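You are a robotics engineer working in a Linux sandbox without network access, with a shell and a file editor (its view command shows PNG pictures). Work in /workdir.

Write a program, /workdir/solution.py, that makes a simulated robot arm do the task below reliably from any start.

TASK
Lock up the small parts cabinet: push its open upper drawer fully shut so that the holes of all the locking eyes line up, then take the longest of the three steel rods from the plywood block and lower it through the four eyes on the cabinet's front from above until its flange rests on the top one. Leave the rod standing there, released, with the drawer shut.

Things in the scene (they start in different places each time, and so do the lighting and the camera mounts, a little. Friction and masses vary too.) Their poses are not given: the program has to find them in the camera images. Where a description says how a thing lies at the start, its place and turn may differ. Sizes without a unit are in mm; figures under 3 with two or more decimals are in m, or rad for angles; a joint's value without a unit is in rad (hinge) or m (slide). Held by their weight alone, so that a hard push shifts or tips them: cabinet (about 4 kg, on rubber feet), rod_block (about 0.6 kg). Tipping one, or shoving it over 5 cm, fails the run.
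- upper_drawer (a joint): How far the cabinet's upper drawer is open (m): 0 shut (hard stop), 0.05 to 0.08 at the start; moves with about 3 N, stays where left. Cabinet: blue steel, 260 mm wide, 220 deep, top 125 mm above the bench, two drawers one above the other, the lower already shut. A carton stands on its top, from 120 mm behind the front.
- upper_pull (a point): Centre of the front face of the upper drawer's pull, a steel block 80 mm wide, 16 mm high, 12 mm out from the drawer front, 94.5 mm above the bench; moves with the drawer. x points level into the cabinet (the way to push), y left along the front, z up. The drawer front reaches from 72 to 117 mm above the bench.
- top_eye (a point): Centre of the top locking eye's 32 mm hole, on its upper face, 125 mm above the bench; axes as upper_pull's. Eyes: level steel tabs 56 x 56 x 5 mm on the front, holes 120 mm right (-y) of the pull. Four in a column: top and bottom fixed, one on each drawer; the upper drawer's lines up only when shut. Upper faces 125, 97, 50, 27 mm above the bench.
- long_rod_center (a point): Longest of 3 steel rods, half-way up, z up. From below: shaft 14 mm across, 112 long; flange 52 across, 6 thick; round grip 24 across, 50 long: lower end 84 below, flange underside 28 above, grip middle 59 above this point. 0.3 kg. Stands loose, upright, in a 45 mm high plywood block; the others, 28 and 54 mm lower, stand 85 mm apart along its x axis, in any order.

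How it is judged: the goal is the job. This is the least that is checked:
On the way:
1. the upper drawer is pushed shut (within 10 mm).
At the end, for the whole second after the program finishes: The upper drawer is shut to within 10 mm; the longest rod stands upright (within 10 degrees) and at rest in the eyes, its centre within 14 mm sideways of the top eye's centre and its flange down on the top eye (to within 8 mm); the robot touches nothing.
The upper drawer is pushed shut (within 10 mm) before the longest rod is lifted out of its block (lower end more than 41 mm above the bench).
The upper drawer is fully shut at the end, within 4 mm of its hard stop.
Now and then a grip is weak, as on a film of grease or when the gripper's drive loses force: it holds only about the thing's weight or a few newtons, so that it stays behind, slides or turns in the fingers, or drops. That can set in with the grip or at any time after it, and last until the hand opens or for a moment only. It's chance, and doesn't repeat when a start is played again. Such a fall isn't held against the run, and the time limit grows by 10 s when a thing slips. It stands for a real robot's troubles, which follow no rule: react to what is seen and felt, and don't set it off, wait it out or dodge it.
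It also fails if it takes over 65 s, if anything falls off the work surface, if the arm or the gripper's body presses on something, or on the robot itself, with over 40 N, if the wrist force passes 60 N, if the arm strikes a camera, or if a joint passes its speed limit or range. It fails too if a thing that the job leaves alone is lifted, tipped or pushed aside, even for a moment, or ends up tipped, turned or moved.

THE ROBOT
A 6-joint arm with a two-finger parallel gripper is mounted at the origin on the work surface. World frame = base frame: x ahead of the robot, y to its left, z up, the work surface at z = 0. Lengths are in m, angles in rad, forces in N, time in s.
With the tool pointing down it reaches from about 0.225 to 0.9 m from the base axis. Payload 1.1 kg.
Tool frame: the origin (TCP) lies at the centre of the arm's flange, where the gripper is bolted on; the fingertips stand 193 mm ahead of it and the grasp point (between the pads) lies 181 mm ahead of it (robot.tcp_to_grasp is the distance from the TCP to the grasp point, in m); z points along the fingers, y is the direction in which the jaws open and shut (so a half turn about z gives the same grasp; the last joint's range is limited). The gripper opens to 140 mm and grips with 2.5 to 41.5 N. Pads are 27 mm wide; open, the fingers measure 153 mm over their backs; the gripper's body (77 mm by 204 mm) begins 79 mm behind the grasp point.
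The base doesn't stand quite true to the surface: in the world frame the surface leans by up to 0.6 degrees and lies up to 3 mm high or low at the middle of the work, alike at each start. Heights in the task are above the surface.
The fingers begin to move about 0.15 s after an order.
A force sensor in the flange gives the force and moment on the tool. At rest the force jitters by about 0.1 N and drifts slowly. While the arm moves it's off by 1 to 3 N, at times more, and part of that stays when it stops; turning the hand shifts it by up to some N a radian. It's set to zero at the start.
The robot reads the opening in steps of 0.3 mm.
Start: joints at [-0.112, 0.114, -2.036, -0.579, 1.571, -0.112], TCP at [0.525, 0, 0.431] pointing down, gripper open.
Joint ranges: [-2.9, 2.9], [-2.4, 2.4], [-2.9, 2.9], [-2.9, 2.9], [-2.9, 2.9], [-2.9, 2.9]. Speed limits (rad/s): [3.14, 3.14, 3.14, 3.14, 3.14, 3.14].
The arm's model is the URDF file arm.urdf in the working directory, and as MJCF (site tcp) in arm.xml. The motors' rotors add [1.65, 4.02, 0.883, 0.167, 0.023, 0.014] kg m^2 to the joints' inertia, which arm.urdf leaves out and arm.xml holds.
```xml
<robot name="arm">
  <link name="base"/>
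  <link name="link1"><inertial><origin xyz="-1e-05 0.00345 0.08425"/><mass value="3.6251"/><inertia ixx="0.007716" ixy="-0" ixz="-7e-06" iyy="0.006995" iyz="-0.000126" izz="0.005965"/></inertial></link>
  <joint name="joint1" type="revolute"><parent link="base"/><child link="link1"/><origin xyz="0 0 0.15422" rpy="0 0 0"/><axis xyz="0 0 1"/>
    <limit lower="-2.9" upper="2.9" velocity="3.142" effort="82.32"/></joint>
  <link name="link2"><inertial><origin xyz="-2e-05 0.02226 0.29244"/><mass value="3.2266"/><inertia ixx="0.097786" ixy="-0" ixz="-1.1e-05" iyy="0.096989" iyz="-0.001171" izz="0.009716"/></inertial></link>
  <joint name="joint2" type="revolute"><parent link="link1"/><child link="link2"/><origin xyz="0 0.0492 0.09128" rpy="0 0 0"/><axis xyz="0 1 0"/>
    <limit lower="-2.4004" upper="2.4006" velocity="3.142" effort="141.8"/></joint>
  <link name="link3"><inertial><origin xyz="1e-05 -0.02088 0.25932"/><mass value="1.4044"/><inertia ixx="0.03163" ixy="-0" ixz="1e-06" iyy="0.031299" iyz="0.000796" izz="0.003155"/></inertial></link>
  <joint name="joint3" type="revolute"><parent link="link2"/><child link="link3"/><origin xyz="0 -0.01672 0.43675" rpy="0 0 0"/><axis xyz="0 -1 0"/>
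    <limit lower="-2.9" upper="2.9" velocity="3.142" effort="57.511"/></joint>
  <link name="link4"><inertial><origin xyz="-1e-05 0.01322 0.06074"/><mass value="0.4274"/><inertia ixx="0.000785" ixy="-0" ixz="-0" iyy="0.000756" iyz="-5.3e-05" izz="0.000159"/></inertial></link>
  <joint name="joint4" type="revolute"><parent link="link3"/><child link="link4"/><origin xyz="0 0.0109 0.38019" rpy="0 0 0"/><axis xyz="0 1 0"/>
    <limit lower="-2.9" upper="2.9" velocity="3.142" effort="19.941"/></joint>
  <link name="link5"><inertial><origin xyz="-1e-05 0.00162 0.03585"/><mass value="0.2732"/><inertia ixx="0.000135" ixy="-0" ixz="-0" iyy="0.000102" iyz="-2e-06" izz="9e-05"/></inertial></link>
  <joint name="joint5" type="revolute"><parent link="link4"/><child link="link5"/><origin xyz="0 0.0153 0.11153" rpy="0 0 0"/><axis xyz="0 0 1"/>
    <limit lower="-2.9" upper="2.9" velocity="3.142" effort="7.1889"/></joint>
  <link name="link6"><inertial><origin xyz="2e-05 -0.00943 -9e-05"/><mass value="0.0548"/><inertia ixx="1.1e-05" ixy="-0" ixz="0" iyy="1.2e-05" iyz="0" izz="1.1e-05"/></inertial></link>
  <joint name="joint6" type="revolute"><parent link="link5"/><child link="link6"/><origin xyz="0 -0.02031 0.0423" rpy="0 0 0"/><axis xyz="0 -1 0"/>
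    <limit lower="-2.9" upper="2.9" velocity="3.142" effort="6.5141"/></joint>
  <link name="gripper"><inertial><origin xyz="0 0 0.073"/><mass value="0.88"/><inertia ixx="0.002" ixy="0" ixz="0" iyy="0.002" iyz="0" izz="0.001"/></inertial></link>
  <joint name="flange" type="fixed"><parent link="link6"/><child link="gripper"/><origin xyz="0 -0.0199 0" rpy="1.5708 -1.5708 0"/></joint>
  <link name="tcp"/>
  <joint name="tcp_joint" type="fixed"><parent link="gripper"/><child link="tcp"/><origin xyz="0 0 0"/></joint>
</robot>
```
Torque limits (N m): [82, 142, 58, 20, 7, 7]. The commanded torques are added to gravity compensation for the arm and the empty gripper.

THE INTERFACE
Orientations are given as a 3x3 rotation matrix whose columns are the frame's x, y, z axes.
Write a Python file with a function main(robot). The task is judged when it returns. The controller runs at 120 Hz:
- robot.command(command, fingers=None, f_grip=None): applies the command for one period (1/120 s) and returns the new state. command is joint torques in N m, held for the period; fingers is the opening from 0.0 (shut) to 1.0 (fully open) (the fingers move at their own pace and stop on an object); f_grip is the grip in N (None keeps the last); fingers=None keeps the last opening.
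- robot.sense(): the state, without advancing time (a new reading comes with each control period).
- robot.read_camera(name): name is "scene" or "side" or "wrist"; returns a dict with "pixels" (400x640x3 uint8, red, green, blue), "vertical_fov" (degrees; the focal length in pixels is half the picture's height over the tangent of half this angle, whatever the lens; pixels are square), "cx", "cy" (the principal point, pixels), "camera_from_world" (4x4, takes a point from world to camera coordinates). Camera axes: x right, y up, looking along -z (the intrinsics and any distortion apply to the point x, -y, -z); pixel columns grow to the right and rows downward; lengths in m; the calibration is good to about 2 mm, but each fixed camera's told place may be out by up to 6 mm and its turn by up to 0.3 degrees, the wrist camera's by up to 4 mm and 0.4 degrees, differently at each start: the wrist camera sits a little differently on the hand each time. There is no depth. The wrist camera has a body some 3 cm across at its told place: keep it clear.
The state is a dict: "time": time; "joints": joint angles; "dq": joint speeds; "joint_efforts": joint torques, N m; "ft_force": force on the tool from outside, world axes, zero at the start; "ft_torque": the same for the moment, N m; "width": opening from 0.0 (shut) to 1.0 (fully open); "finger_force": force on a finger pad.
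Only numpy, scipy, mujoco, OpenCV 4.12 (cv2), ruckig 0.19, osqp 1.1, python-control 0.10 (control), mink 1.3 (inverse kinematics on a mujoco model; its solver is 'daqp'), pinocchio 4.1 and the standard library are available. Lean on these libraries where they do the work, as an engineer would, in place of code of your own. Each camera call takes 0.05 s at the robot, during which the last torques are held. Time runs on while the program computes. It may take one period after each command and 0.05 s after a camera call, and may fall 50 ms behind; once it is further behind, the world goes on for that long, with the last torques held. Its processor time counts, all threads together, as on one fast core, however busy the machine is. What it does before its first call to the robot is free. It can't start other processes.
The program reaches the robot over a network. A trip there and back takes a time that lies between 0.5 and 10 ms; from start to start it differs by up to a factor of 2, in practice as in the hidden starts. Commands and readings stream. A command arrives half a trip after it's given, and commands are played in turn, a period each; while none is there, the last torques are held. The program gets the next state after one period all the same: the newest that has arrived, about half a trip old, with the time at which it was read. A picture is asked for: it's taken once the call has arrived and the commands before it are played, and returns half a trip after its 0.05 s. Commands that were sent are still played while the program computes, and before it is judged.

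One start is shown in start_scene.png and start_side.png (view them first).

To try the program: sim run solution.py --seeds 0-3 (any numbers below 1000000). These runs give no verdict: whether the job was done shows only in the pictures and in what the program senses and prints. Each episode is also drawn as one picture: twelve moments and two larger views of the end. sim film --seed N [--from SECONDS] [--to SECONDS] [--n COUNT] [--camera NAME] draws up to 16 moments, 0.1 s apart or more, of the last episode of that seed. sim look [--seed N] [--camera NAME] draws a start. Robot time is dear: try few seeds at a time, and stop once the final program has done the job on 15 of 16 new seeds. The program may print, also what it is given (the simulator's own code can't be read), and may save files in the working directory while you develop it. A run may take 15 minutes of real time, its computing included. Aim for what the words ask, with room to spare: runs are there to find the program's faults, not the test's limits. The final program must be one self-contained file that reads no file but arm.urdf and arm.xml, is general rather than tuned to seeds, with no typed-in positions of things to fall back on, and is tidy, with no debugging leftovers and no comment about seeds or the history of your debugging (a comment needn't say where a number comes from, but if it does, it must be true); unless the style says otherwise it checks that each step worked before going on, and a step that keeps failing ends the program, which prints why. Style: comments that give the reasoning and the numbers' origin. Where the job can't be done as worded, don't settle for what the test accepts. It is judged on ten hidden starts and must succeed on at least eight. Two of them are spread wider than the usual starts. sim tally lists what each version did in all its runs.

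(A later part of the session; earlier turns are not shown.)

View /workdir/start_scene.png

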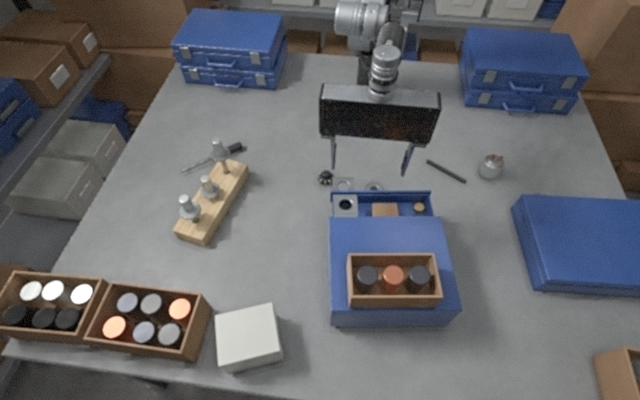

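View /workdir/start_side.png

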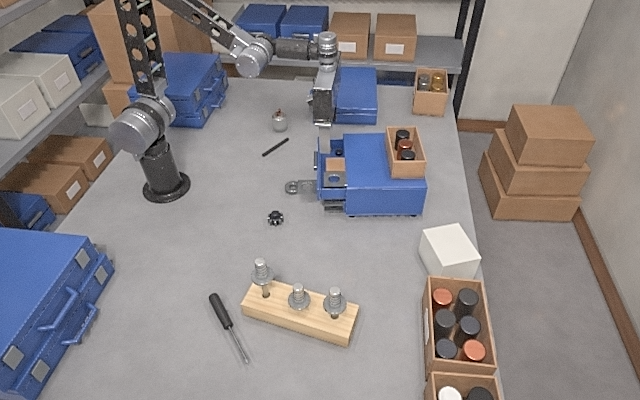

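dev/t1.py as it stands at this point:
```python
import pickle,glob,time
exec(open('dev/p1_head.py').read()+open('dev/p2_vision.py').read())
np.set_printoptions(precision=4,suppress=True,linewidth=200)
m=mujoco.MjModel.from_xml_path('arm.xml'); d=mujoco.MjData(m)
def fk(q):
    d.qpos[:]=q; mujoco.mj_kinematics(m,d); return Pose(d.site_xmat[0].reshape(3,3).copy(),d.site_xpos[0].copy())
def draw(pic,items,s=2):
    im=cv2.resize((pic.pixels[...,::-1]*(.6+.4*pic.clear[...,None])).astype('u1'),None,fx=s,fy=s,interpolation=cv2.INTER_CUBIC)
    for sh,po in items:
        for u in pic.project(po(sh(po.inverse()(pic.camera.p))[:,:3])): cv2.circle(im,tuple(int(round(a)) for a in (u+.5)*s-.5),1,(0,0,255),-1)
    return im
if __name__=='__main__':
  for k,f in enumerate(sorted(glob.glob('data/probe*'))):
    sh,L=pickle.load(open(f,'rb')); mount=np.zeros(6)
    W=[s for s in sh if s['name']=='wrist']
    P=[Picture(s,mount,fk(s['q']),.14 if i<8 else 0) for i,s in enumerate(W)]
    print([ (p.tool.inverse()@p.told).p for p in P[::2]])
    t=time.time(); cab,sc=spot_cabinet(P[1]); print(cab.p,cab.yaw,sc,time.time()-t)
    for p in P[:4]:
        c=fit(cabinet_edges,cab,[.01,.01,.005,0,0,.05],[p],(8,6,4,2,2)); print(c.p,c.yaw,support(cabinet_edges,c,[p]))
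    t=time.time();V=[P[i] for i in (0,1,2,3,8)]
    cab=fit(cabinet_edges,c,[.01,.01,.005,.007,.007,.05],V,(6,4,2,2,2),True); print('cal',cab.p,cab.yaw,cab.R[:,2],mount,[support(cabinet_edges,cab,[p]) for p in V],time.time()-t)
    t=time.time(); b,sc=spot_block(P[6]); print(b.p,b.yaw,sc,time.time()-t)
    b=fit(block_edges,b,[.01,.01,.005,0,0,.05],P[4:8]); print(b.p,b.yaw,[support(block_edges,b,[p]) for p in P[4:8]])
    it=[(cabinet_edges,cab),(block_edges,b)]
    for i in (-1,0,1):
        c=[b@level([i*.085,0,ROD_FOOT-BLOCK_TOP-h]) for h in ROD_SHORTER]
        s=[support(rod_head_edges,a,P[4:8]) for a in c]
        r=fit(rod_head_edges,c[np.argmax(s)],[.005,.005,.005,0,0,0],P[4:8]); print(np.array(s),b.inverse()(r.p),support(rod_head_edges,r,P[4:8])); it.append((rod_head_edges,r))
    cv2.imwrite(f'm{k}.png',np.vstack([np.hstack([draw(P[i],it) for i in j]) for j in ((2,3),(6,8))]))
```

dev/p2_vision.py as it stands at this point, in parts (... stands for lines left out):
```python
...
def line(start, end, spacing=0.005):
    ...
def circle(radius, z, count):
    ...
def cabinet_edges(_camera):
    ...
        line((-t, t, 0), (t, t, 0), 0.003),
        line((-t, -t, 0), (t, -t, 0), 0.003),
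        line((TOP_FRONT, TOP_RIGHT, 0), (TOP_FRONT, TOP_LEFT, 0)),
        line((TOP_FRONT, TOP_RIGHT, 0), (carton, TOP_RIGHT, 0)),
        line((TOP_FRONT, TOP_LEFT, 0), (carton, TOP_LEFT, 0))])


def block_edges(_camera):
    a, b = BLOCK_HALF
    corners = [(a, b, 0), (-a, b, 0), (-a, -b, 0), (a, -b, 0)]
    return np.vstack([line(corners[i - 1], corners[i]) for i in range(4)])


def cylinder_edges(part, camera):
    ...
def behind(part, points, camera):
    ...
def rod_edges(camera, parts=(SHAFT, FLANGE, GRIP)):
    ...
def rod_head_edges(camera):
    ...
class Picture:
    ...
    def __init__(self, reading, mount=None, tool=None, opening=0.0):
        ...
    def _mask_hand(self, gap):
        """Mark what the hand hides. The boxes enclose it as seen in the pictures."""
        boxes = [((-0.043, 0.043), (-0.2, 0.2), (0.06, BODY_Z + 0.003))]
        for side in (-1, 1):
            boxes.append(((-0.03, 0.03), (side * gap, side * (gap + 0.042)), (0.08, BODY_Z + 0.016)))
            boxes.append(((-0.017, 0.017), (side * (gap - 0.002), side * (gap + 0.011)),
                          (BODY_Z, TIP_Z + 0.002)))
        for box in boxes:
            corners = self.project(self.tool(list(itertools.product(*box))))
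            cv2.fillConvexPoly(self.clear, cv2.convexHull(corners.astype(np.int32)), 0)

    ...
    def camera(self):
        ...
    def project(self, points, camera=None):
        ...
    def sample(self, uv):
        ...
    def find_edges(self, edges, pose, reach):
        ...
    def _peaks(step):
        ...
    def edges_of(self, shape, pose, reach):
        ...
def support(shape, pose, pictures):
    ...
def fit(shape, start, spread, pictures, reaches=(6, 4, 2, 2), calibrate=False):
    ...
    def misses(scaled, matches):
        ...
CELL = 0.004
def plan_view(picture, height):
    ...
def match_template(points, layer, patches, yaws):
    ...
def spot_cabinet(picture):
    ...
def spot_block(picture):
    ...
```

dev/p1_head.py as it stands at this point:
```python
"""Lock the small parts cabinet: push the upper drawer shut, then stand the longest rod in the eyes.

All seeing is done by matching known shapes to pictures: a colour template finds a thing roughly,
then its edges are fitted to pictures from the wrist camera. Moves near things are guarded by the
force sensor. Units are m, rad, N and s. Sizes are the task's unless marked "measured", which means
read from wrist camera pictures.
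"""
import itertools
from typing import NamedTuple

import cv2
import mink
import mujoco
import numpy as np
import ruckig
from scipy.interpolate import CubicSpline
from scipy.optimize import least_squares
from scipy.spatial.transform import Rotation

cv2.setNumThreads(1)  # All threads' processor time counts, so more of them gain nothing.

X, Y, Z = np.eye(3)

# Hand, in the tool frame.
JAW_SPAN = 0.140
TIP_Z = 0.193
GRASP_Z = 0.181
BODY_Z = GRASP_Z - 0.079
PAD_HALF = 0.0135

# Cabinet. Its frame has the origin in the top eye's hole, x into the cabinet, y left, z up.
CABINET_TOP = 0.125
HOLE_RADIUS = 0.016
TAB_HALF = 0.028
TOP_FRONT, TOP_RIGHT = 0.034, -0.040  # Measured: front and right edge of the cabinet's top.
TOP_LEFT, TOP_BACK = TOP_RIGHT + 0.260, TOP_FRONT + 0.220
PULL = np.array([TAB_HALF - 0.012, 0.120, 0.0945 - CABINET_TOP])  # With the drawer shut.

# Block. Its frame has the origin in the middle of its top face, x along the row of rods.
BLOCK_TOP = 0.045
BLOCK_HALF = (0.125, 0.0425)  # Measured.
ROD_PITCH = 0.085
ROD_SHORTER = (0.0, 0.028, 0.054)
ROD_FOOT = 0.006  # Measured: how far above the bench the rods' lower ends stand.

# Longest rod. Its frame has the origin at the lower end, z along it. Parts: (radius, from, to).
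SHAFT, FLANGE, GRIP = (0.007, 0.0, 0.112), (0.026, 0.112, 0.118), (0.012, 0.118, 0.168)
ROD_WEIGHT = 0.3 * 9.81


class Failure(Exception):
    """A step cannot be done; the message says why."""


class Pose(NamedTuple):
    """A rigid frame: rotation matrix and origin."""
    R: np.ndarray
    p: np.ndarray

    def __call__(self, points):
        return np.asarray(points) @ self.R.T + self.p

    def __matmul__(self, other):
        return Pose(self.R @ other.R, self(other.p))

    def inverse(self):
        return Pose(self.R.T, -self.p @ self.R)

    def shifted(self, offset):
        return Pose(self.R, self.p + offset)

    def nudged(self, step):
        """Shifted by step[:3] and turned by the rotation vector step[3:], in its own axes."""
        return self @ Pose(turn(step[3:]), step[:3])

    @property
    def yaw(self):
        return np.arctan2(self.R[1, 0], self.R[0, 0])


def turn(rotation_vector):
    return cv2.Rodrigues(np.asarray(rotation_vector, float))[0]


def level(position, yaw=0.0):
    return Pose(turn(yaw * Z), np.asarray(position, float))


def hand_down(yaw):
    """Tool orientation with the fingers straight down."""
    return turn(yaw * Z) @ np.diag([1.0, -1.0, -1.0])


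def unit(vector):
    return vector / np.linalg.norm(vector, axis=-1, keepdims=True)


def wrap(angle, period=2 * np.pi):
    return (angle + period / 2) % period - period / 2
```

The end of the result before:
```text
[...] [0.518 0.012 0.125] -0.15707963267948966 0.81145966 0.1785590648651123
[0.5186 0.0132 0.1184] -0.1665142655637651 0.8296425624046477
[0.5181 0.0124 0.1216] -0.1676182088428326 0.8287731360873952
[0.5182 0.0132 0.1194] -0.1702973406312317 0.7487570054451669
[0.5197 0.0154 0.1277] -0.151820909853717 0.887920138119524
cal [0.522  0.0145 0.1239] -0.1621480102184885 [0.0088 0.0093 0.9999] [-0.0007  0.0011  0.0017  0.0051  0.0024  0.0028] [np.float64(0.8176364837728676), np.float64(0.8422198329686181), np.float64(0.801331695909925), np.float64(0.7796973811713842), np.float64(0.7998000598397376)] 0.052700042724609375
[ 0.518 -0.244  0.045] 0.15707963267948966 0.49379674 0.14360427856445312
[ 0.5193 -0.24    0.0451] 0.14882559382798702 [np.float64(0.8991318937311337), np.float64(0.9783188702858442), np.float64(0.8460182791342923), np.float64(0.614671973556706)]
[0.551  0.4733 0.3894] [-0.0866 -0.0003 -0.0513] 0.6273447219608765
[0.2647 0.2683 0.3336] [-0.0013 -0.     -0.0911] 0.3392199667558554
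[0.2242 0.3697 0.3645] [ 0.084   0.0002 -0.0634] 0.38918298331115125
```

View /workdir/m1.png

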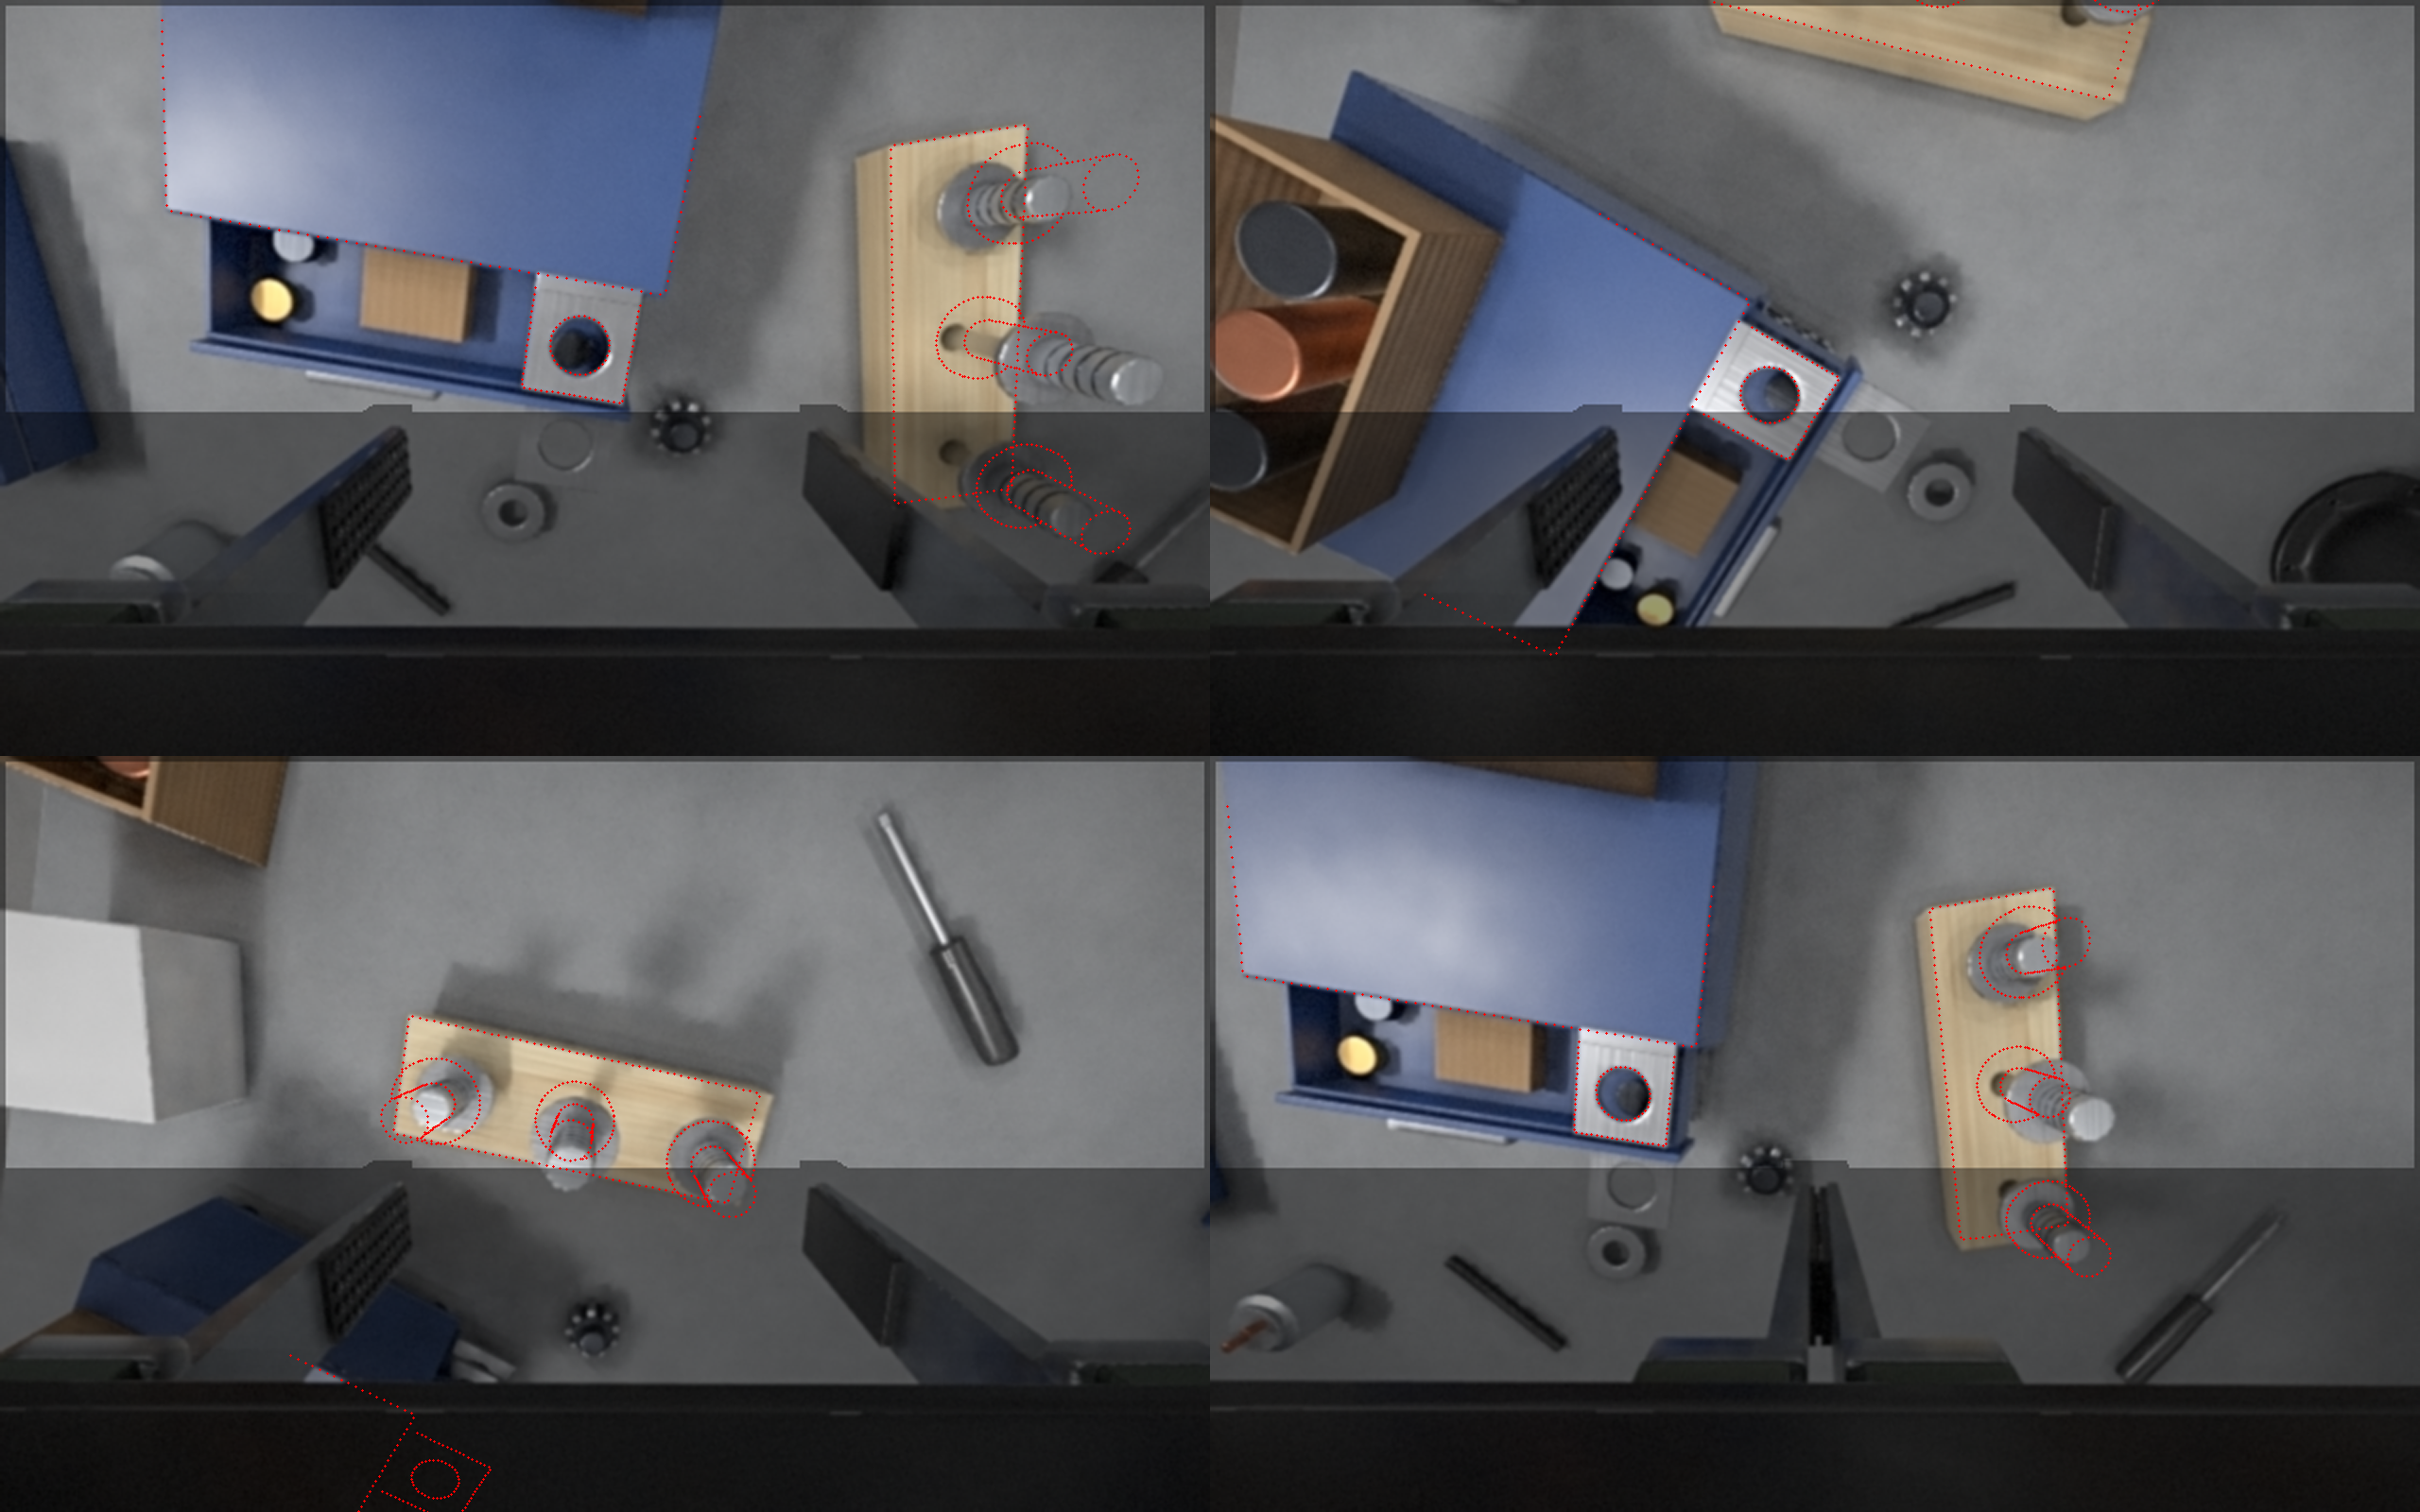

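```bash
cd /workdir; python - <<'E'
s=open('dev/p2_vision.py').read()
s=s.replace("(-0.2, 0.2), (0.06, BODY_Z + 0.003))","(-0.11, 0.11), (0.04, 0.056))").replace("((-0.03, 0.03), (side * gap, side * (gap + 0.042)), (0.08, BODY_Z + 0.016))","((-0.016, 0.016), (side * gap, side * (gap + 0.042)), (0.06, BODY_Z + 0.002))").replace("((-0.017, 0.017), (side * (gap - 0.002), side * (gap + 0.011))","((-0.016, 0.016), (side * (gap - 0.002), side * (gap + 0.011))")
open('dev/p2_vision.py','w').write(s)
E
cat > dev/t2.py <<'E'
__name__='x';exec(open('dev/t1.py').read())
for k,f in enumerate(sorted(glob.glob('data/probe*'))):
    sh,L=pickle.load(open(f,'rb')); mount=np.zeros(6)
    W=[s for s in sh if s['name']=='wrist']
    P=[Picture(s,mount,fk(s['q']),.14 if i<8 else 0) for i,s in enumerate(W)]
    cab,sc=spot_cabinet(P[1]);V=[P[i] for i in (0,1,2,3,8)]
    cab=fit(cabinet_edges,cab,[.01,.01,.005,.007,.007,.05],V,(8,6,4,2,2,2),True); print(cab.p,mount)
    b0,sc=spot_block(P[6])
    for a in (.125,.1275,.13):
      for w in (.0425,.044):
        BLOCK_HALF=(a,w)
        b=fit(block_edges,b0,[.01,.01,.005,.007,.007,.05],P[4:8]); print(a,w,b.p,b.R[:,2],np.array([support(block_edges,b,[p]) for p in P[4:8]]))
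    BLOCK_HALF=(.1275,.0425);b=fit(block_edges,b0,[.01,.01,.005,.007,.007,.05],P[4:8])
    it=[(block_edges,b)]
    for i in (-1,0,1):
        c=[b@level([i*.085,0,h-BLOCK_TOP]) for h in np.arange(-.07,.03,.005)]
        s=[support(rod_head_edges,a,P[4:8]) for a in c]
        r=fit(rod_head_edges,c[np.argmax(s)],[.005,.005,.005,0,0,0],P[4:8]); print(np.array(s).round(2),b.inverse()(r.p)+[0,0,.045],support(rod_head_edges,r,P[4:8])); it.append((rod_head_edges,r))
    cv2.imwrite(f'm{k}.png',np.vstack([np.hstack([draw(P[i],it) for i in j]) for j in ((2,5),(6,8))]))
E
python dev/t2.py
```

View /workdir/m1.png

```text
[0.5989 0.0233 0.1235] [ 0.0027  0.0007  0.0007  0.0033  0.0009 -0.0024]
0.125 0.0425 [ 0.5966 -0.2606  0.0454] [0.0018 0.0004 1.    ] [0.982  0.9858 0.8222 0.7825]
0.125 0.044 [ 0.5958 -0.2606  0.04  ] [-0.0003  0.0003  1.    ] [0.8848 0.8614 0.6891 0.7079]
0.1275 0.0425 [ 0.599  -0.2608  0.0453] [0.0022 0.0003 1.    ] [0.9819 0.9846 0.8193 0.7966]
0.1275 0.044 [ 0.5983 -0.2608  0.0399] [-0.0005  0.0005  1.    ] [0.8864 0.8622 0.6754 0.699 ]
0.13 0.0425 [ 0.6014 -0.261   0.0449] [0.0037 0.0007 1.    ] [0.9774 0.9818 0.8828 0.8049]
0.13 0.044 [ 0.601  -0.2611  0.0406] [-0.0025  0.0002  1.    ] [0.869  0.8339 0.6926 0.7517]
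[0.26 0.28 0.28 0.28 0.28 0.27 0.28 0.29 0.3  0.31 0.33 0.34 0.34 0.36 0.35 0.35 0.36 0.34 0.32 0.31] [-0.0824  0.0001  0.0037] 0.69217901363622
[0.41 0.44 0.47 0.53 0.57 0.56 0.54 0.52 0.5  0.47 0.45 0.4  0.33 0.28 0.27 0.26 0.26 0.25 0.22 0.21] [ 0.003   0.0006 -0.0531] 0.6471164940281219
[0.23 0.28 0.31 0.34 0.32 0.3  0.31 0.31 0.36 0.46 0.54 0.5  0.47 0.37 0.27 0.21 0.22 0.21 0.21 0.2 ] [ 0.0876 -0.0002 -0.0243] 0.6776085259676478
[0.522  0.0143 0.1234] [-0.0006  0.0013  0.0009  0.0056  0.0023  0.0029]
0.125 0.0425 [ 0.5191 -0.2403  0.0451] [0.0021 0.0002 1.    ] [0.9006 0.8793 0.7871 0.5676]
0.125 0.044 [ 0.5209 -0.2396  0.0392] [0.0016 0.0029 1.    ] [0.7905 0.7753 0.7649 0.8557]
0.1275 0.0425 [ 0.5158 -0.2408  0.047 ] [0.0021 0.     1.    ] [0.903  0.8926 0.741  0.5169]
0.1275 0.044 [ 0.5182 -0.24    0.0398] [0.0013 0.0027 1.    ] [0.8074 0.7647 0.7543 0.8412]
0.13 0.0425 [ 0.515  -0.2409  0.0435] [0.0026 0.0001 1.    ] [0.9648 0.9593 0.9173 0.681 ]
0.13 0.044 [ 0.5152 -0.2404  0.0408] [0.0021 0.0029 1.    ] [0.8275 0.7643 0.7802 0.8747]
[0.38 0.37 0.39 0.41 0.42 0.45 0.49 0.53 0.62 0.65 0.64 0.53 0.47 0.39 0.34 0.32 0.28 0.26 0.25 0.23] [-0.0868  0.0004 -0.0287] 0.7214436945710679
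[0.27 0.27 0.27 0.29 0.32 0.37 0.4  0.43 0.46 0.5  0.55 0.59 0.63 0.66 0.69 0.63 0.55 0.44 0.36 0.31] [-0.0007  0.0006 -0.0017] 0.7556655971542604
[0.53 0.59 0.67 0.68 0.61 0.54 0.48 0.44 0.43 0.4  0.36 0.38 0.39 0.34 0.3  0.26 0.25 0.24 0.21 0.18] [ 0.0852  0.0001 -0.0574] 0.6947736521799371
```

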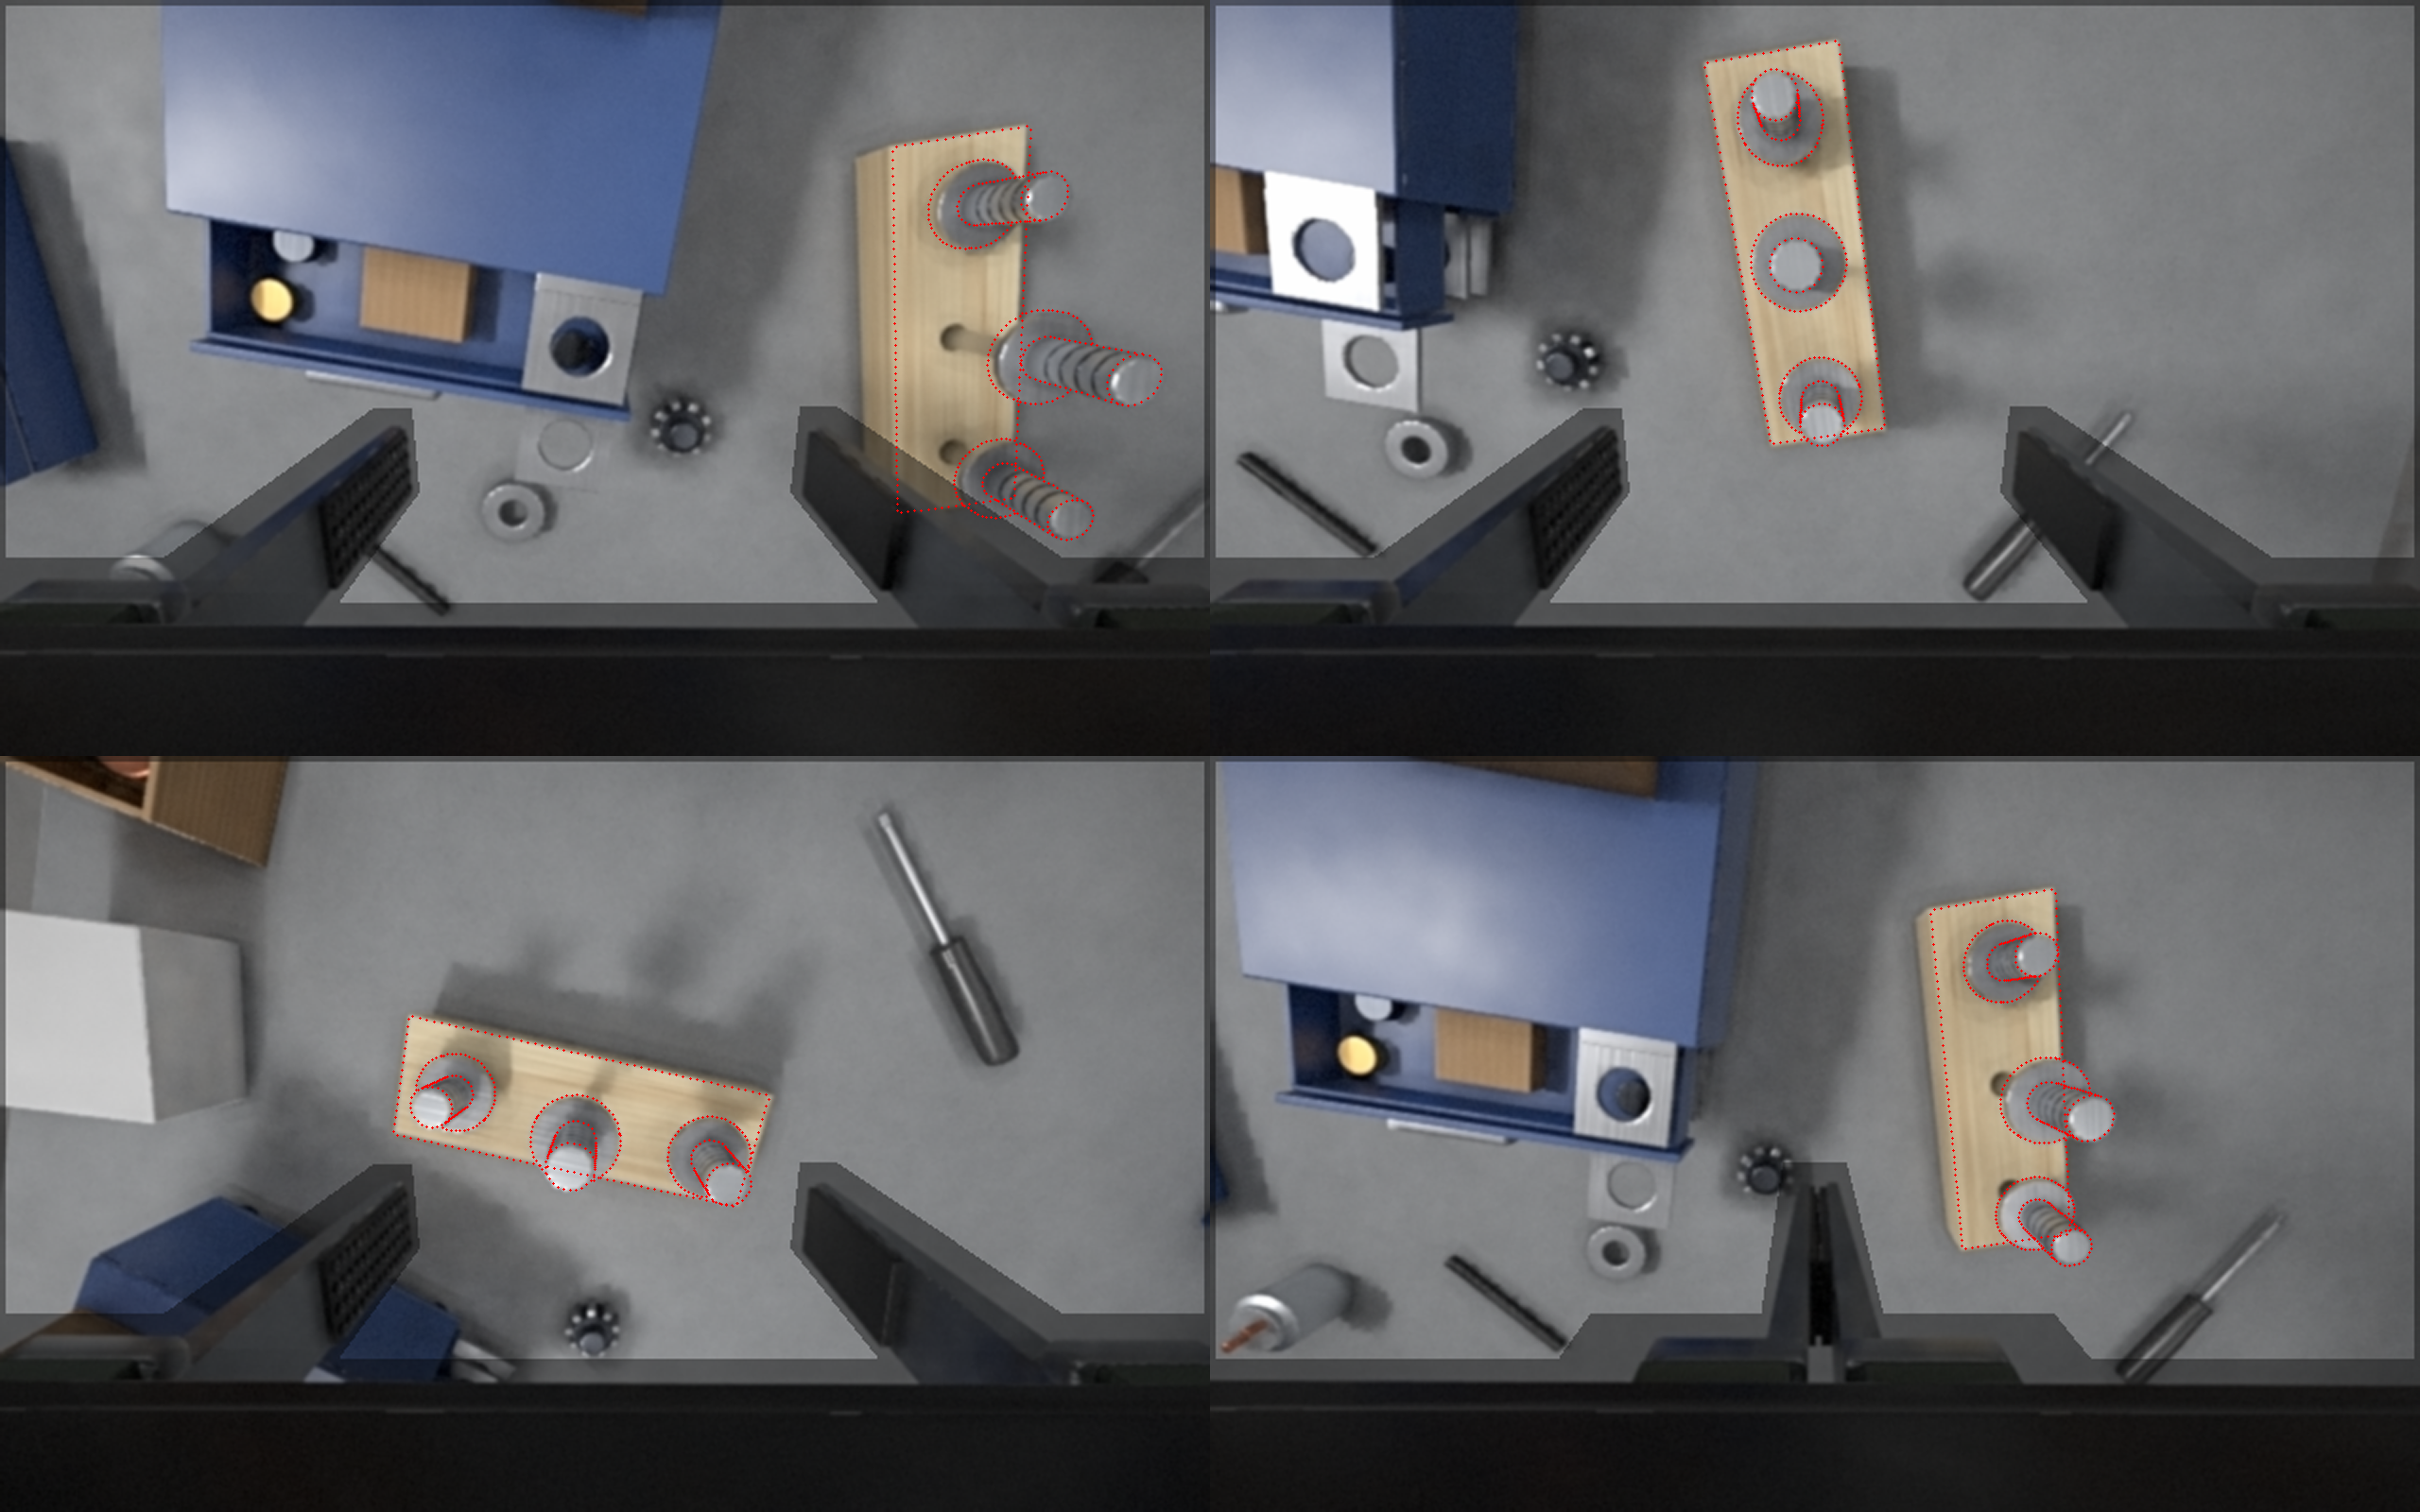

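```bash
cd /workdir; sed -i 's/BLOCK_HALF = (0.125, 0.0425)/BLOCK_HALF = (0.130, 0.043)/; s/ROD_FOOT = 0.006/ROD_FOOT = 0.003/' dev/p1_head.py
python - <<'E'
s=open('dev/p2_vision.py').read()
s=s.replace('''def block_edges''','''def drawer_edges(_camera):
    """The upper drawer's front and pull. The frame is the cabinet's, moved out with the drawer."""
    face, top = TAB_HALF, 0.117 - CABINET_TOP
    left, right, z = PULL[1] + 0.04, PULL[1] - 0.04, PULL[2] + 0.008
    return np.vstack([
        line((face, 0.04, top), (face, TOP_LEFT - 0.015, top)),
        line((PULL[0], right, z), (PULL[0], left, z), 0.002),
        line((PULL[0], right, z), (face - 0.003, right, z), 0.002),
        line((PULL[0], left, z), (face - 0.003, left, z), 0.002)])


def block_edges''')
open('dev/p2_vision.py','w').write(s)
E
cat > dev/p3_arm.py <<'E'
# ------------------------------------------------------------------------------------------------
# The arm

PERIOD = 1 / 120
# The damping gains are about 27 rad/s times each joint's inertia, which leaves phase margin for
# some 20 ms of network and sampling delay.
STIFFNESS = np.array([1300, 2500, 700, 120, 18, 7.0])
DAMPING = np.array([70, 150, 38, 6, 0.9, 0.4])
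FRICTION = np.array([1.3, 1.8, 0.9, 0.42, 0.11, 0.09])  # N m, from the torques of slow moves.
JOINT_SPEED, JOINT_ACCELERATION = 2.0, 5.0  # The speed limit is 3.14 rad/s.
JOINT_RANGE = np.array([2.9, 2.4, 2.9, 2.9, 2.9, 2.9]) - 0.1


class Arm:
    """Joint servo, straight and joint-space moves with a force guard, gripper and cameras."""

    def __init__(self, robot):
        self.robot = robot
        self.model = mujoco.MjModel.from_xml_path("arm.xml")
        self.model.opt.gravity[:] = 0  # The robot adds gravity compensation itself.
        self.data = mujoco.MjData(self.model)
        self.configuration = mink.Configuration(self.model)
        self.task = mink.FrameTask("tcp", "site", position_cost=1.0, orientation_cost=0.3)
        self.mount = np.zeros(6)
        self.integral = np.zeros(6)
        self.load = 0.0  # Weight carried.
        self.fingers, self.grip_force = 1.0, 10.0
        self.state = robot.sense()
        self.force = np.array(self.state["ft_force"])
        self.home = np.array(self.state["joints"])
        self.q = self.home.copy()  # Where the servo is told to be.

    def forward(self, q):
        self.data.qpos[:] = q
        mujoco.mj_kinematics(self.model, self.data)
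        return Pose(self.data.site_xmat[0].reshape(3, 3).copy(), self.data.site_xpos[0].copy())

    @property
    def tool(self):
        return self.forward(self.state["joints"])

    @property
    def goal(self):
        return self.forward(self.q)

    @property
    def opening(self):
        return self.state["width"] * JAW_SPAN

    def solve(self, pose, seed=None):
        """Joint angles for a tool pose, or None. Without a seed: the elbow-up posture of the start."""
        if seed is None:
            seed = self.home.copy()
            seed[0] = np.arctan2(pose.p[1], pose.p[0])
            seed[5] = wrap(seed[0] - np.arctan2(-pose.R[0, 1], pose.R[1, 1]) - np.pi)
            seed[5] = wrap(seed[0] - np.arctan2(pose.R[0, 1], -pose.R[1, 1]))
        self.configuration.update(seed)
        self.task.set_target(mink.SE3.from_rotation_and_translation(
            mink.SO3.from_matrix(pose.R), pose.p))
        for _ in range(30):
            step = mink.solve_ik(self.configuration, [self.task], 1.0, "daqp", 1e-8, limits=[])
            size = np.abs(step).max()
            self.configuration.integrate_inplace(step, min(1.0, 0.4 / max(size, 1e-9)))
            if size < 1e-3:
                q = self.configuration.q.copy()
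                return q if np.all(np.abs(q) < JOINT_RANGE) else None
        return None

    def _load_torque(self):
        point = self.tool(GRASP_Z * Z)
        mujoco.mj_comPos(self.model, self.data)
        jacobian = np.zeros((3, 6))
        mujoco.mj_jac(self.model, self.data, jacobian, None, point, self.model.body("gripper").id)
        return self.load * jacobian[2]

    def _send(self, torque):
        self.state = self.robot.command(torque + self._load_torque(), fingers=self.fingers,
                                        f_grip=self.grip_force)
        self.force = self.force + 0.4 * (self.state["ft_force"] - self.force)

    def _servo(self, speed=np.zeros(6), acceleration=np.zeros(6)):
        error = self.q - self.state["joints"]
        # The integral only has to beat friction; capped there, it cannot build up in a contact.
        self.integral = np.clip(self.integral + 5 * PERIOD * STIFFNESS * error,
                                -1.5 * FRICTION, 1.5 * FRICTION)
        self.data.qpos[:], self.data.qvel[:], self.data.qacc[:] = self.q, speed, acceleration
        mujoco.mj_inverse(self.model, self.data)
        self._send(self.data.qfrc_inverse + STIFFNESS * error + DAMPING * (speed - self.state["dq"])
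                   + self.integral + 0.8 * FRICTION * np.tanh(speed / 0.01))

    def hold(self, seconds):
        for _ in range(round(seconds / PERIOD)):
            self._servo()

    def rest(self):
        """Come to a stand and leave the arm to its joints' friction.

        The last torques stay on while the program computes, so they must not make it creep.
        """
        for _ in range(60):
            if np.abs(self.state["dq"]).max() < 0.01:
                break
            self._servo()
        self.integral[:] = 0
        self._send(np.zeros(6))

    def _follow(self, waypoints, speed, acceleration, stop):
        """Follow a joint path; brake and return False if `stop()` comes true on the way."""
        knots = np.linspace(0, 1, len(waypoints))
        path = CubicSpline(knots, waypoints)
        tips = np.array([self.forward(q)(GRASP_Z * Z) for q in waypoints])
        length = np.linalg.norm(np.diff(tips, axis=0), axis=1).sum() + 1e-6
        sweep = np.abs(path(knots, 1)).max() + 1e-6
        timing, request, now = ruckig.Ruckig(1, PERIOD), ruckig.InputParameter(1), ruckig.OutputParameter(1)
        limit = min(acceleration / length, JOINT_ACCELERATION / sweep, 100.0)
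        request.target_position = [1.0]
        request.max_velocity = [min(speed / length, JOINT_SPEED / sweep, 10.0)]
        request.max_acceleration, request.max_jerk = [limit], [8 * limit]
        self.state = self.robot.sense()
        arrived, result = True, ruckig.Result.Working
        while result == ruckig.Result.Working:
            if arrived and stop():
                arrived = False
                request.control_interface = ruckig.ControlInterface.Velocity
                request.max_acceleration, request.max_jerk = [2 * limit], [80 * limit]
            result = timing.update(request, now)
            now.pass_to_input(request)
            s, rate, change = now.new_position[0], now.new_velocity[0], now.new_acceleration[0]
            self.q = path(s)
            self._servo(path(s, 1) * rate, path(s, 1) * change + path(s, 2) * rate ** 2)
        return arrived

    def line_to(self, target, start=None):
        """Joint waypoints that take the grasp point straight to a tool pose, or None."""
        path = [self.q if start is None else start]
        origin = self.forward(path[0])
        a, b = origin(GRASP_Z * Z), target(GRASP_Z * Z)
        twist = Rotation.from_matrix(target.R @ origin.R.T).as_rotvec()
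        count = 2 + int(np.linalg.norm(b - a) / 0.04 + np.linalg.norm(twist) / 0.3)
        for s in np.arange(1, count + 1) / count:
            path.append(self.solve(tool_at(a + s * (b - a), turn(s * twist) @ origin.R), path[-1]))
            if path[-1] is None:
                return None
        return path

    def slide(self, target, speed=0.25, force=15.0, abort=lambda: False):
        """Move straight. Returns False if the force changed by over `force`, or `abort()` said so.

        The sensor's zero wanders, so forces count from the reading at the start of the move.
        """
        path = self.line_to(target)
        if path is None:
            raise Failure(f"{target.p.round(3)} is out of the arm's reach")
        zero = self.force
        return self._follow(path, speed, 1.0,
                            lambda: np.linalg.norm(self.force - zero) > force or abort())

    def swing(self, target, speed=0.6, acceleration=2.0, abort=lambda: False):
        """Move in joint space, for use above everything. Returns False if `abort()` said so."""
        q = self.solve(target)
        if q is None:
            raise Failure(f"{target.p.round(3)} is out of the arm's reach")
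        return self._follow(np.linspace(self.q, q, 6), speed, acceleration, abort)

    def set_jaws(self, opening, force=10.0, wait=False):
        self.fingers, self.grip_force = opening / JAW_SPAN, force
        if wait:
            self.hold(0.25)  # The fingers start about 0.15 s after the order.
            for _ in range(30):
                before = self.opening
                self.hold(0.05)
                if abs(self.opening - before) < 0.0005:
                    break

    def look(self, camera="wrist"):
        self.hold(0.1)
        self.rest()
        reading = self.robot.read_camera(camera)
        self.state = self.robot.sense()
        if camera != "wrist":
            return Picture(reading)
        return Picture(reading, self.mount, self.tool, self.opening)


def tool_at(grasp_point, R):
    return Pose(R, grasp_point - GRASP_Z * R[:, 2])


E
sed -i '/np.arctan2(-pose.R\[0, 1\], pose.R\[1, 1\]) - np.pi/d' dev/p3_arm.py
cat > dev/p4_task.py <<'E'
class Job:
    def __init__(self, robot):
        self.arm = Arm(robot)

    def say(self, text):
        print(f"{self.arm.state['time']:5.1f} s  {text}")

    def view(self, point, yaw, height=0.45):
        R = hand_down(yaw)
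        self.arm.swing(Pose(R, np.r_[point[:2], height] - 0.07 * R[:, 0]))
        return self.arm.look()

    def opening(self, pictures):
        pulls = np.arange(-0.006, 0.11, 0.001)
        scores = [support(drawer_edges, self.cabinet @ level(-o * X), pictures) for o in pulls]
        return pulls[np.argmax(scores)], max(scores)

    def run(self):
        arm = self.arm
        arm.set_jaws(0.0)
        arm.swing(Pose(turn(-0.14 * Y) @ hand_down(0), np.array([0.50, -0.03, 0.64])))
        arm.hold(0.2)
        survey = arm.look()
        arm.look("scene"); arm.look("side")
        cab, score = spot_cabinet(survey)
        cab = fit(cabinet_edges, cab, [.01, .01, .003, 0, 0, .05], [survey])
        block, bscore = spot_block(survey)
        self.say(f"cab {cab.p} {cab.yaw:.3f} {score:.2f} block {block.p} {block.yaw:.3f} {bscore:.2f}")
        views = [survey] + [self.view(cab([0, 0.05, 0]), cab.yaw + a) for a in (1.3, -1.3)]
        self.cabinet = cab = fit(cabinet_edges, cab, [.01, .01, .005, .007, .007, .05], views, (6, 4, 2, 2, 2), True)
        o, sc = self.opening(views[1:])
        self.say(f"cab {cab.p} {cab.yaw:.3f} {[round(support(cabinet_edges, cab, [v]),2) for v in views]} mount {arm.mount} open {o:.3f} {sc:.2f}")
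        R = hand_down(cab.yaw)
        at = lambda o: tool_at(cab(PULL + [-o - PAD_HALF, 0, 0.002]), R)
        arm.swing(at(o + 0.02).shifted(0.14 * Z))
        ok = arm.slide(at(o + 0.02), 0.2, 8)
        arm.hold(0.15)
        ok2 = arm.slide(at(0.010), 0.08, 12)
        ok3 = arm.slide(at(-0.012), 0.02, 9)
        arm.hold(0.1)
        self.say(f"push {ok, ok2, ok3} {cab.inverse()(arm.tool(GRASP_Z * Z)) - PULL + PAD_HALF * X} {arm.force}")
        arm.slide(at(0.015), 0.1, 40)
        arm.slide(at(0.015).shifted(0.14 * Z))
        v = self.view(cab([0, 0.05, 0]), cab.yaw)
        c2 = fit(cabinet_edges, cab, [.005, .005, 0, 0, 0, .03], [v])
        self.say(f"after {cab.inverse()(c2.p)} {self.opening([v])}")
        self.cabinet = cab = fit(cabinet_edges, cab, [.01, .01, .005, .007, .007, .05], views + [v], (2, 2), True)
        arm.set_jaws(0.06)
        bv = [v, self.view(block([0.05, 0, 0]), block.yaw, 0.48)]
        block = fit(block_edges, block, [.01, .01, .002, 0, 0, .05], bv[1:], (8, 6, 4, 2))
        bv.append(survey)
        rods = [[block @ level([i * ROD_PITCH, 0, ROD_FOOT - BLOCK_TOP - h]) for h in ROD_SHORTER] for i in (-1, 0, 1)]
        S = np.array([[support(rod_head_edges, r, bv) for r in row] for row in rods])
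        order = max(itertools.permutations(range(3)), key=lambda p: S[range(3), p].sum())
        rod = rods[order.index(0)][0]
        r2 = fit(rod_head_edges, rod, [.003, .003, .002, 0, 0, 0], bv, (4, 2, 2))
        self.say(f"block {block.p} {support(block_edges, block, bv[1:2]):.2f} {S.round(2).tolist()} {order} {r2.p - rod.p}")
        rod = r2
        R = hand_down(block.yaw)
        G = FLANGE[2] + 0.017
        arm.swing(tool_at(rod((G + 0.09) * Z), R))
        v = arm.look()
        r2 = fit(rod_head_edges, rod, [.003, .003, .002, 0, 0, 0], bv + [v], (4, 2, 2))
        self.say(f"rod {r2.p} {r2.p - rod.p} {support(rod_head_edges, r2, [v]):.2f}")
        rod = r2
        ok = arm.slide(tool_at(rod(G * Z), R), 0.12, 8)
        arm.hold(0.1)
        arm.set_jaws(0, 40, True)
        self.say(f"grip {ok} {arm.opening} {arm.state['finger_force']} {arm.force}")
        arm.look()
        arm.load = ROD_WEIGHT
        ok = arm.slide(arm.goal.shifted(0.16 * Z), 0.2, 15)
        arm.look()
        self.say(f"lift {ok} {arm.opening} {arm.state['finger_force']} {arm.force}")
        R = hand_down(cab.yaw)
        arm.swing(tool_at(cab((G + 0.035) * Z), R), 0.35, 1.0)
        arm.look()
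        self.say(f"over {arm.opening} {arm.state['finger_force']} {arm.force}")
        if arm.opening > 0.02:
            ok = arm.slide(tool_at(cab((G - 0.10) * Z), R), 0.08, 6)
            ok2 = arm.slide(tool_at(cab((G - 0.12) * Z), R), 0.02, 5)
            arm.look()
            self.say(f"in {ok, ok2} {cab.inverse()(arm.tool(GRASP_Z * Z)) - (G - 0.112) * Z} {arm.force}")
            arm.load = 0
            arm.set_jaws(0.06, 10, True)
            arm.slide(arm.goal.shifted(0.1 * Z))
        self.view(cab([0, 0.05, 0]), cab.yaw)


def main(robot):
    np.set_printoptions(precision=4, suppress=True)
    Job(robot).run()
E
cat > dev/wrap.py <<'E'


_main = main
class _Rec:
    def __init__(s, r): s.r=r; s.log=[]; s.shots=[]; s.st=None
    def sense(s): s.st=s.r.sense(); return s.st
    def command(s,t,fingers=None,f_grip=None):
        a=s.st=s.r.command(t,fingers=fingers,f_grip=f_grip)
        s.log.append(np.r_[a['time'],a['joints'],a['dq'],t,a['ft_force'],a['ft_torque'],a['width'],a['finger_force'],fingers]); return a
    def read_camera(s,n):
        c=dict(s.r.read_camera(n)); a=s.r.sense(); c.update(name=n,q=np.array(a['joints']),t=a['time'],w=a['width']); s.shots.append(c); return c
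def main(robot):
    import pickle,time
    np.set_printoptions(precision=4, suppress=True)
    r=_Rec(robot)
    try: _main(r)
    finally:
        n=f'data/run_{int(time.time()*1000)%10**9}.pkl'; print(n)
        pickle.dump((r.shots,np.array(r.log)),open(n,'wb'))
E
cat > dev/build.sh <<'E'
cd /workdir; cat dev/p1_head.py dev/p2_vision.py dev/p3_arm.py dev/p4_task.py > solution.py; cat solution.py dev/wrap.py > dev/logged.py
E
sh dev/build.sh; sim run dev/logged.py --seeds 0-1
```

```text
seed 0: ran (20.54 s, 0.56 s of it while the program computed)
  peaks (forces smoothed over 0.04 s; joint_speed as a share of its limit): {'wrist_N': 13.42, 'joint_speed': 0.64}
  printed:
      1.5 s  cab [0.4768 0.0888 0.1233] -0.192 0.91 block [ 0.502 -0.268  0.045] -0.105 0.66
      5.1 s  cab [0.4807 0.0881 0.1234] -0.188 [np.float64(0.92), np.float64(0.84), np.float64(0.89)] mount [-0.001   0.0016 -0.0005  0.0036 -0.0023 -0.0001] open 0.063 0.87
      9.5 s  push (True, True, False) [ 0.0008 -0.      0.0014] [-6.3119 -1.3307  5.6867]
     11.6 s  after [ 0.0007 -0.0003  0.    ] (np.float64(-0.002), np.float64(0.7480227780780881))
     13.0 s  block [ 0.5041 -0.2681  0.0444] 0.31 [[0.26, 0.26, 0.32], [0.29, 0.32, 0.3], [0.32, 0.34, 0.26]] (2, 1, 0) [-0.0006  0.0007  0.0011]
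     13.8 s  rod [ 0.5881 -0.2733  0.0038] [-0.0002  0.0006  0.0004] 0.23
     15.3 s  grip False 0.0003198224004583215 5.252388267367678 [ 1.2347 -5.2287 10.0124]
     16.8 s  lift True 0.0003198224004583215 0.0 [ 0.5588  0.3567 -0.7198]
     18.5 s  over 0.0003198224004583215 0.0 [ 1.9445 -1.1253 -0.2979]
    data/run_214049239.pkl
seed 1: ran (24.13 s, 0.57 s of it while the program computed)
  peaks (forces smoothed over 0.04 s; joint_speed as a share of its limit): {'wrist_N': 11.88, 'joint_speed': 0.64}
  printed:
      1.5 s  cab [0.596  0.0259 0.1217] 0.183 0.90 block [ 0.598 -0.244  0.045] -0.052 0.60
      5.3 s  cab [0.5994 0.0229 0.121 ] 0.183 [np.float64(0.93), np.float64(0.89), np.float64(0.87)] mount [ 0.0026  0.0011 -0.0003  0.0038 -0.0007 -0.0017] open 0.054 0.94
      9.6 s  push (True, True, False) [ 0.0005 -0.0006  0.0014] [-5.9524 -1.5463  5.7991]
     11.7 s  after [0.0003 0.     0.    ] (np.float64(-0.001), np.float64(0.7794081366995352))
     12.9 s  block [ 0.6024 -0.2442  0.0443] 0.24 [[0.29, 0.24, 0.19], [0.27, 0.32, 0.42], [0.29, 0.27, 0.24]] (0, 2, 1) [ 0.0011 -0.0003  0.    ]
     13.6 s  rod [ 0.5194 -0.2418  0.0024] [ 0.0008 -0.0002  0.0001] 0.26
     15.2 s  grip True 0.023666857633915784 39.50387181714177 [ 0.1137 -0.8829  1.2817]
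     16.7 s  lift True 0.023666857633915784 39.469860680401325 [-0.1913  0.4899 -3.3331]
     18.2 s  over 0.023666857633915784 39.46990381926298 [ 0.8177  0.8258 -3.5539]
     20.8 s  in (True, False) [ 0.0005 -0.      0.0017] [-0.2372  0.6132  0.4774]
    data/run_214051961.pkl
seed 0 drawn, picture: /workdir/pics/film_5_0.png
seed 1 drawn, picture: /workdir/pics/film_5_1.png
2 run
```

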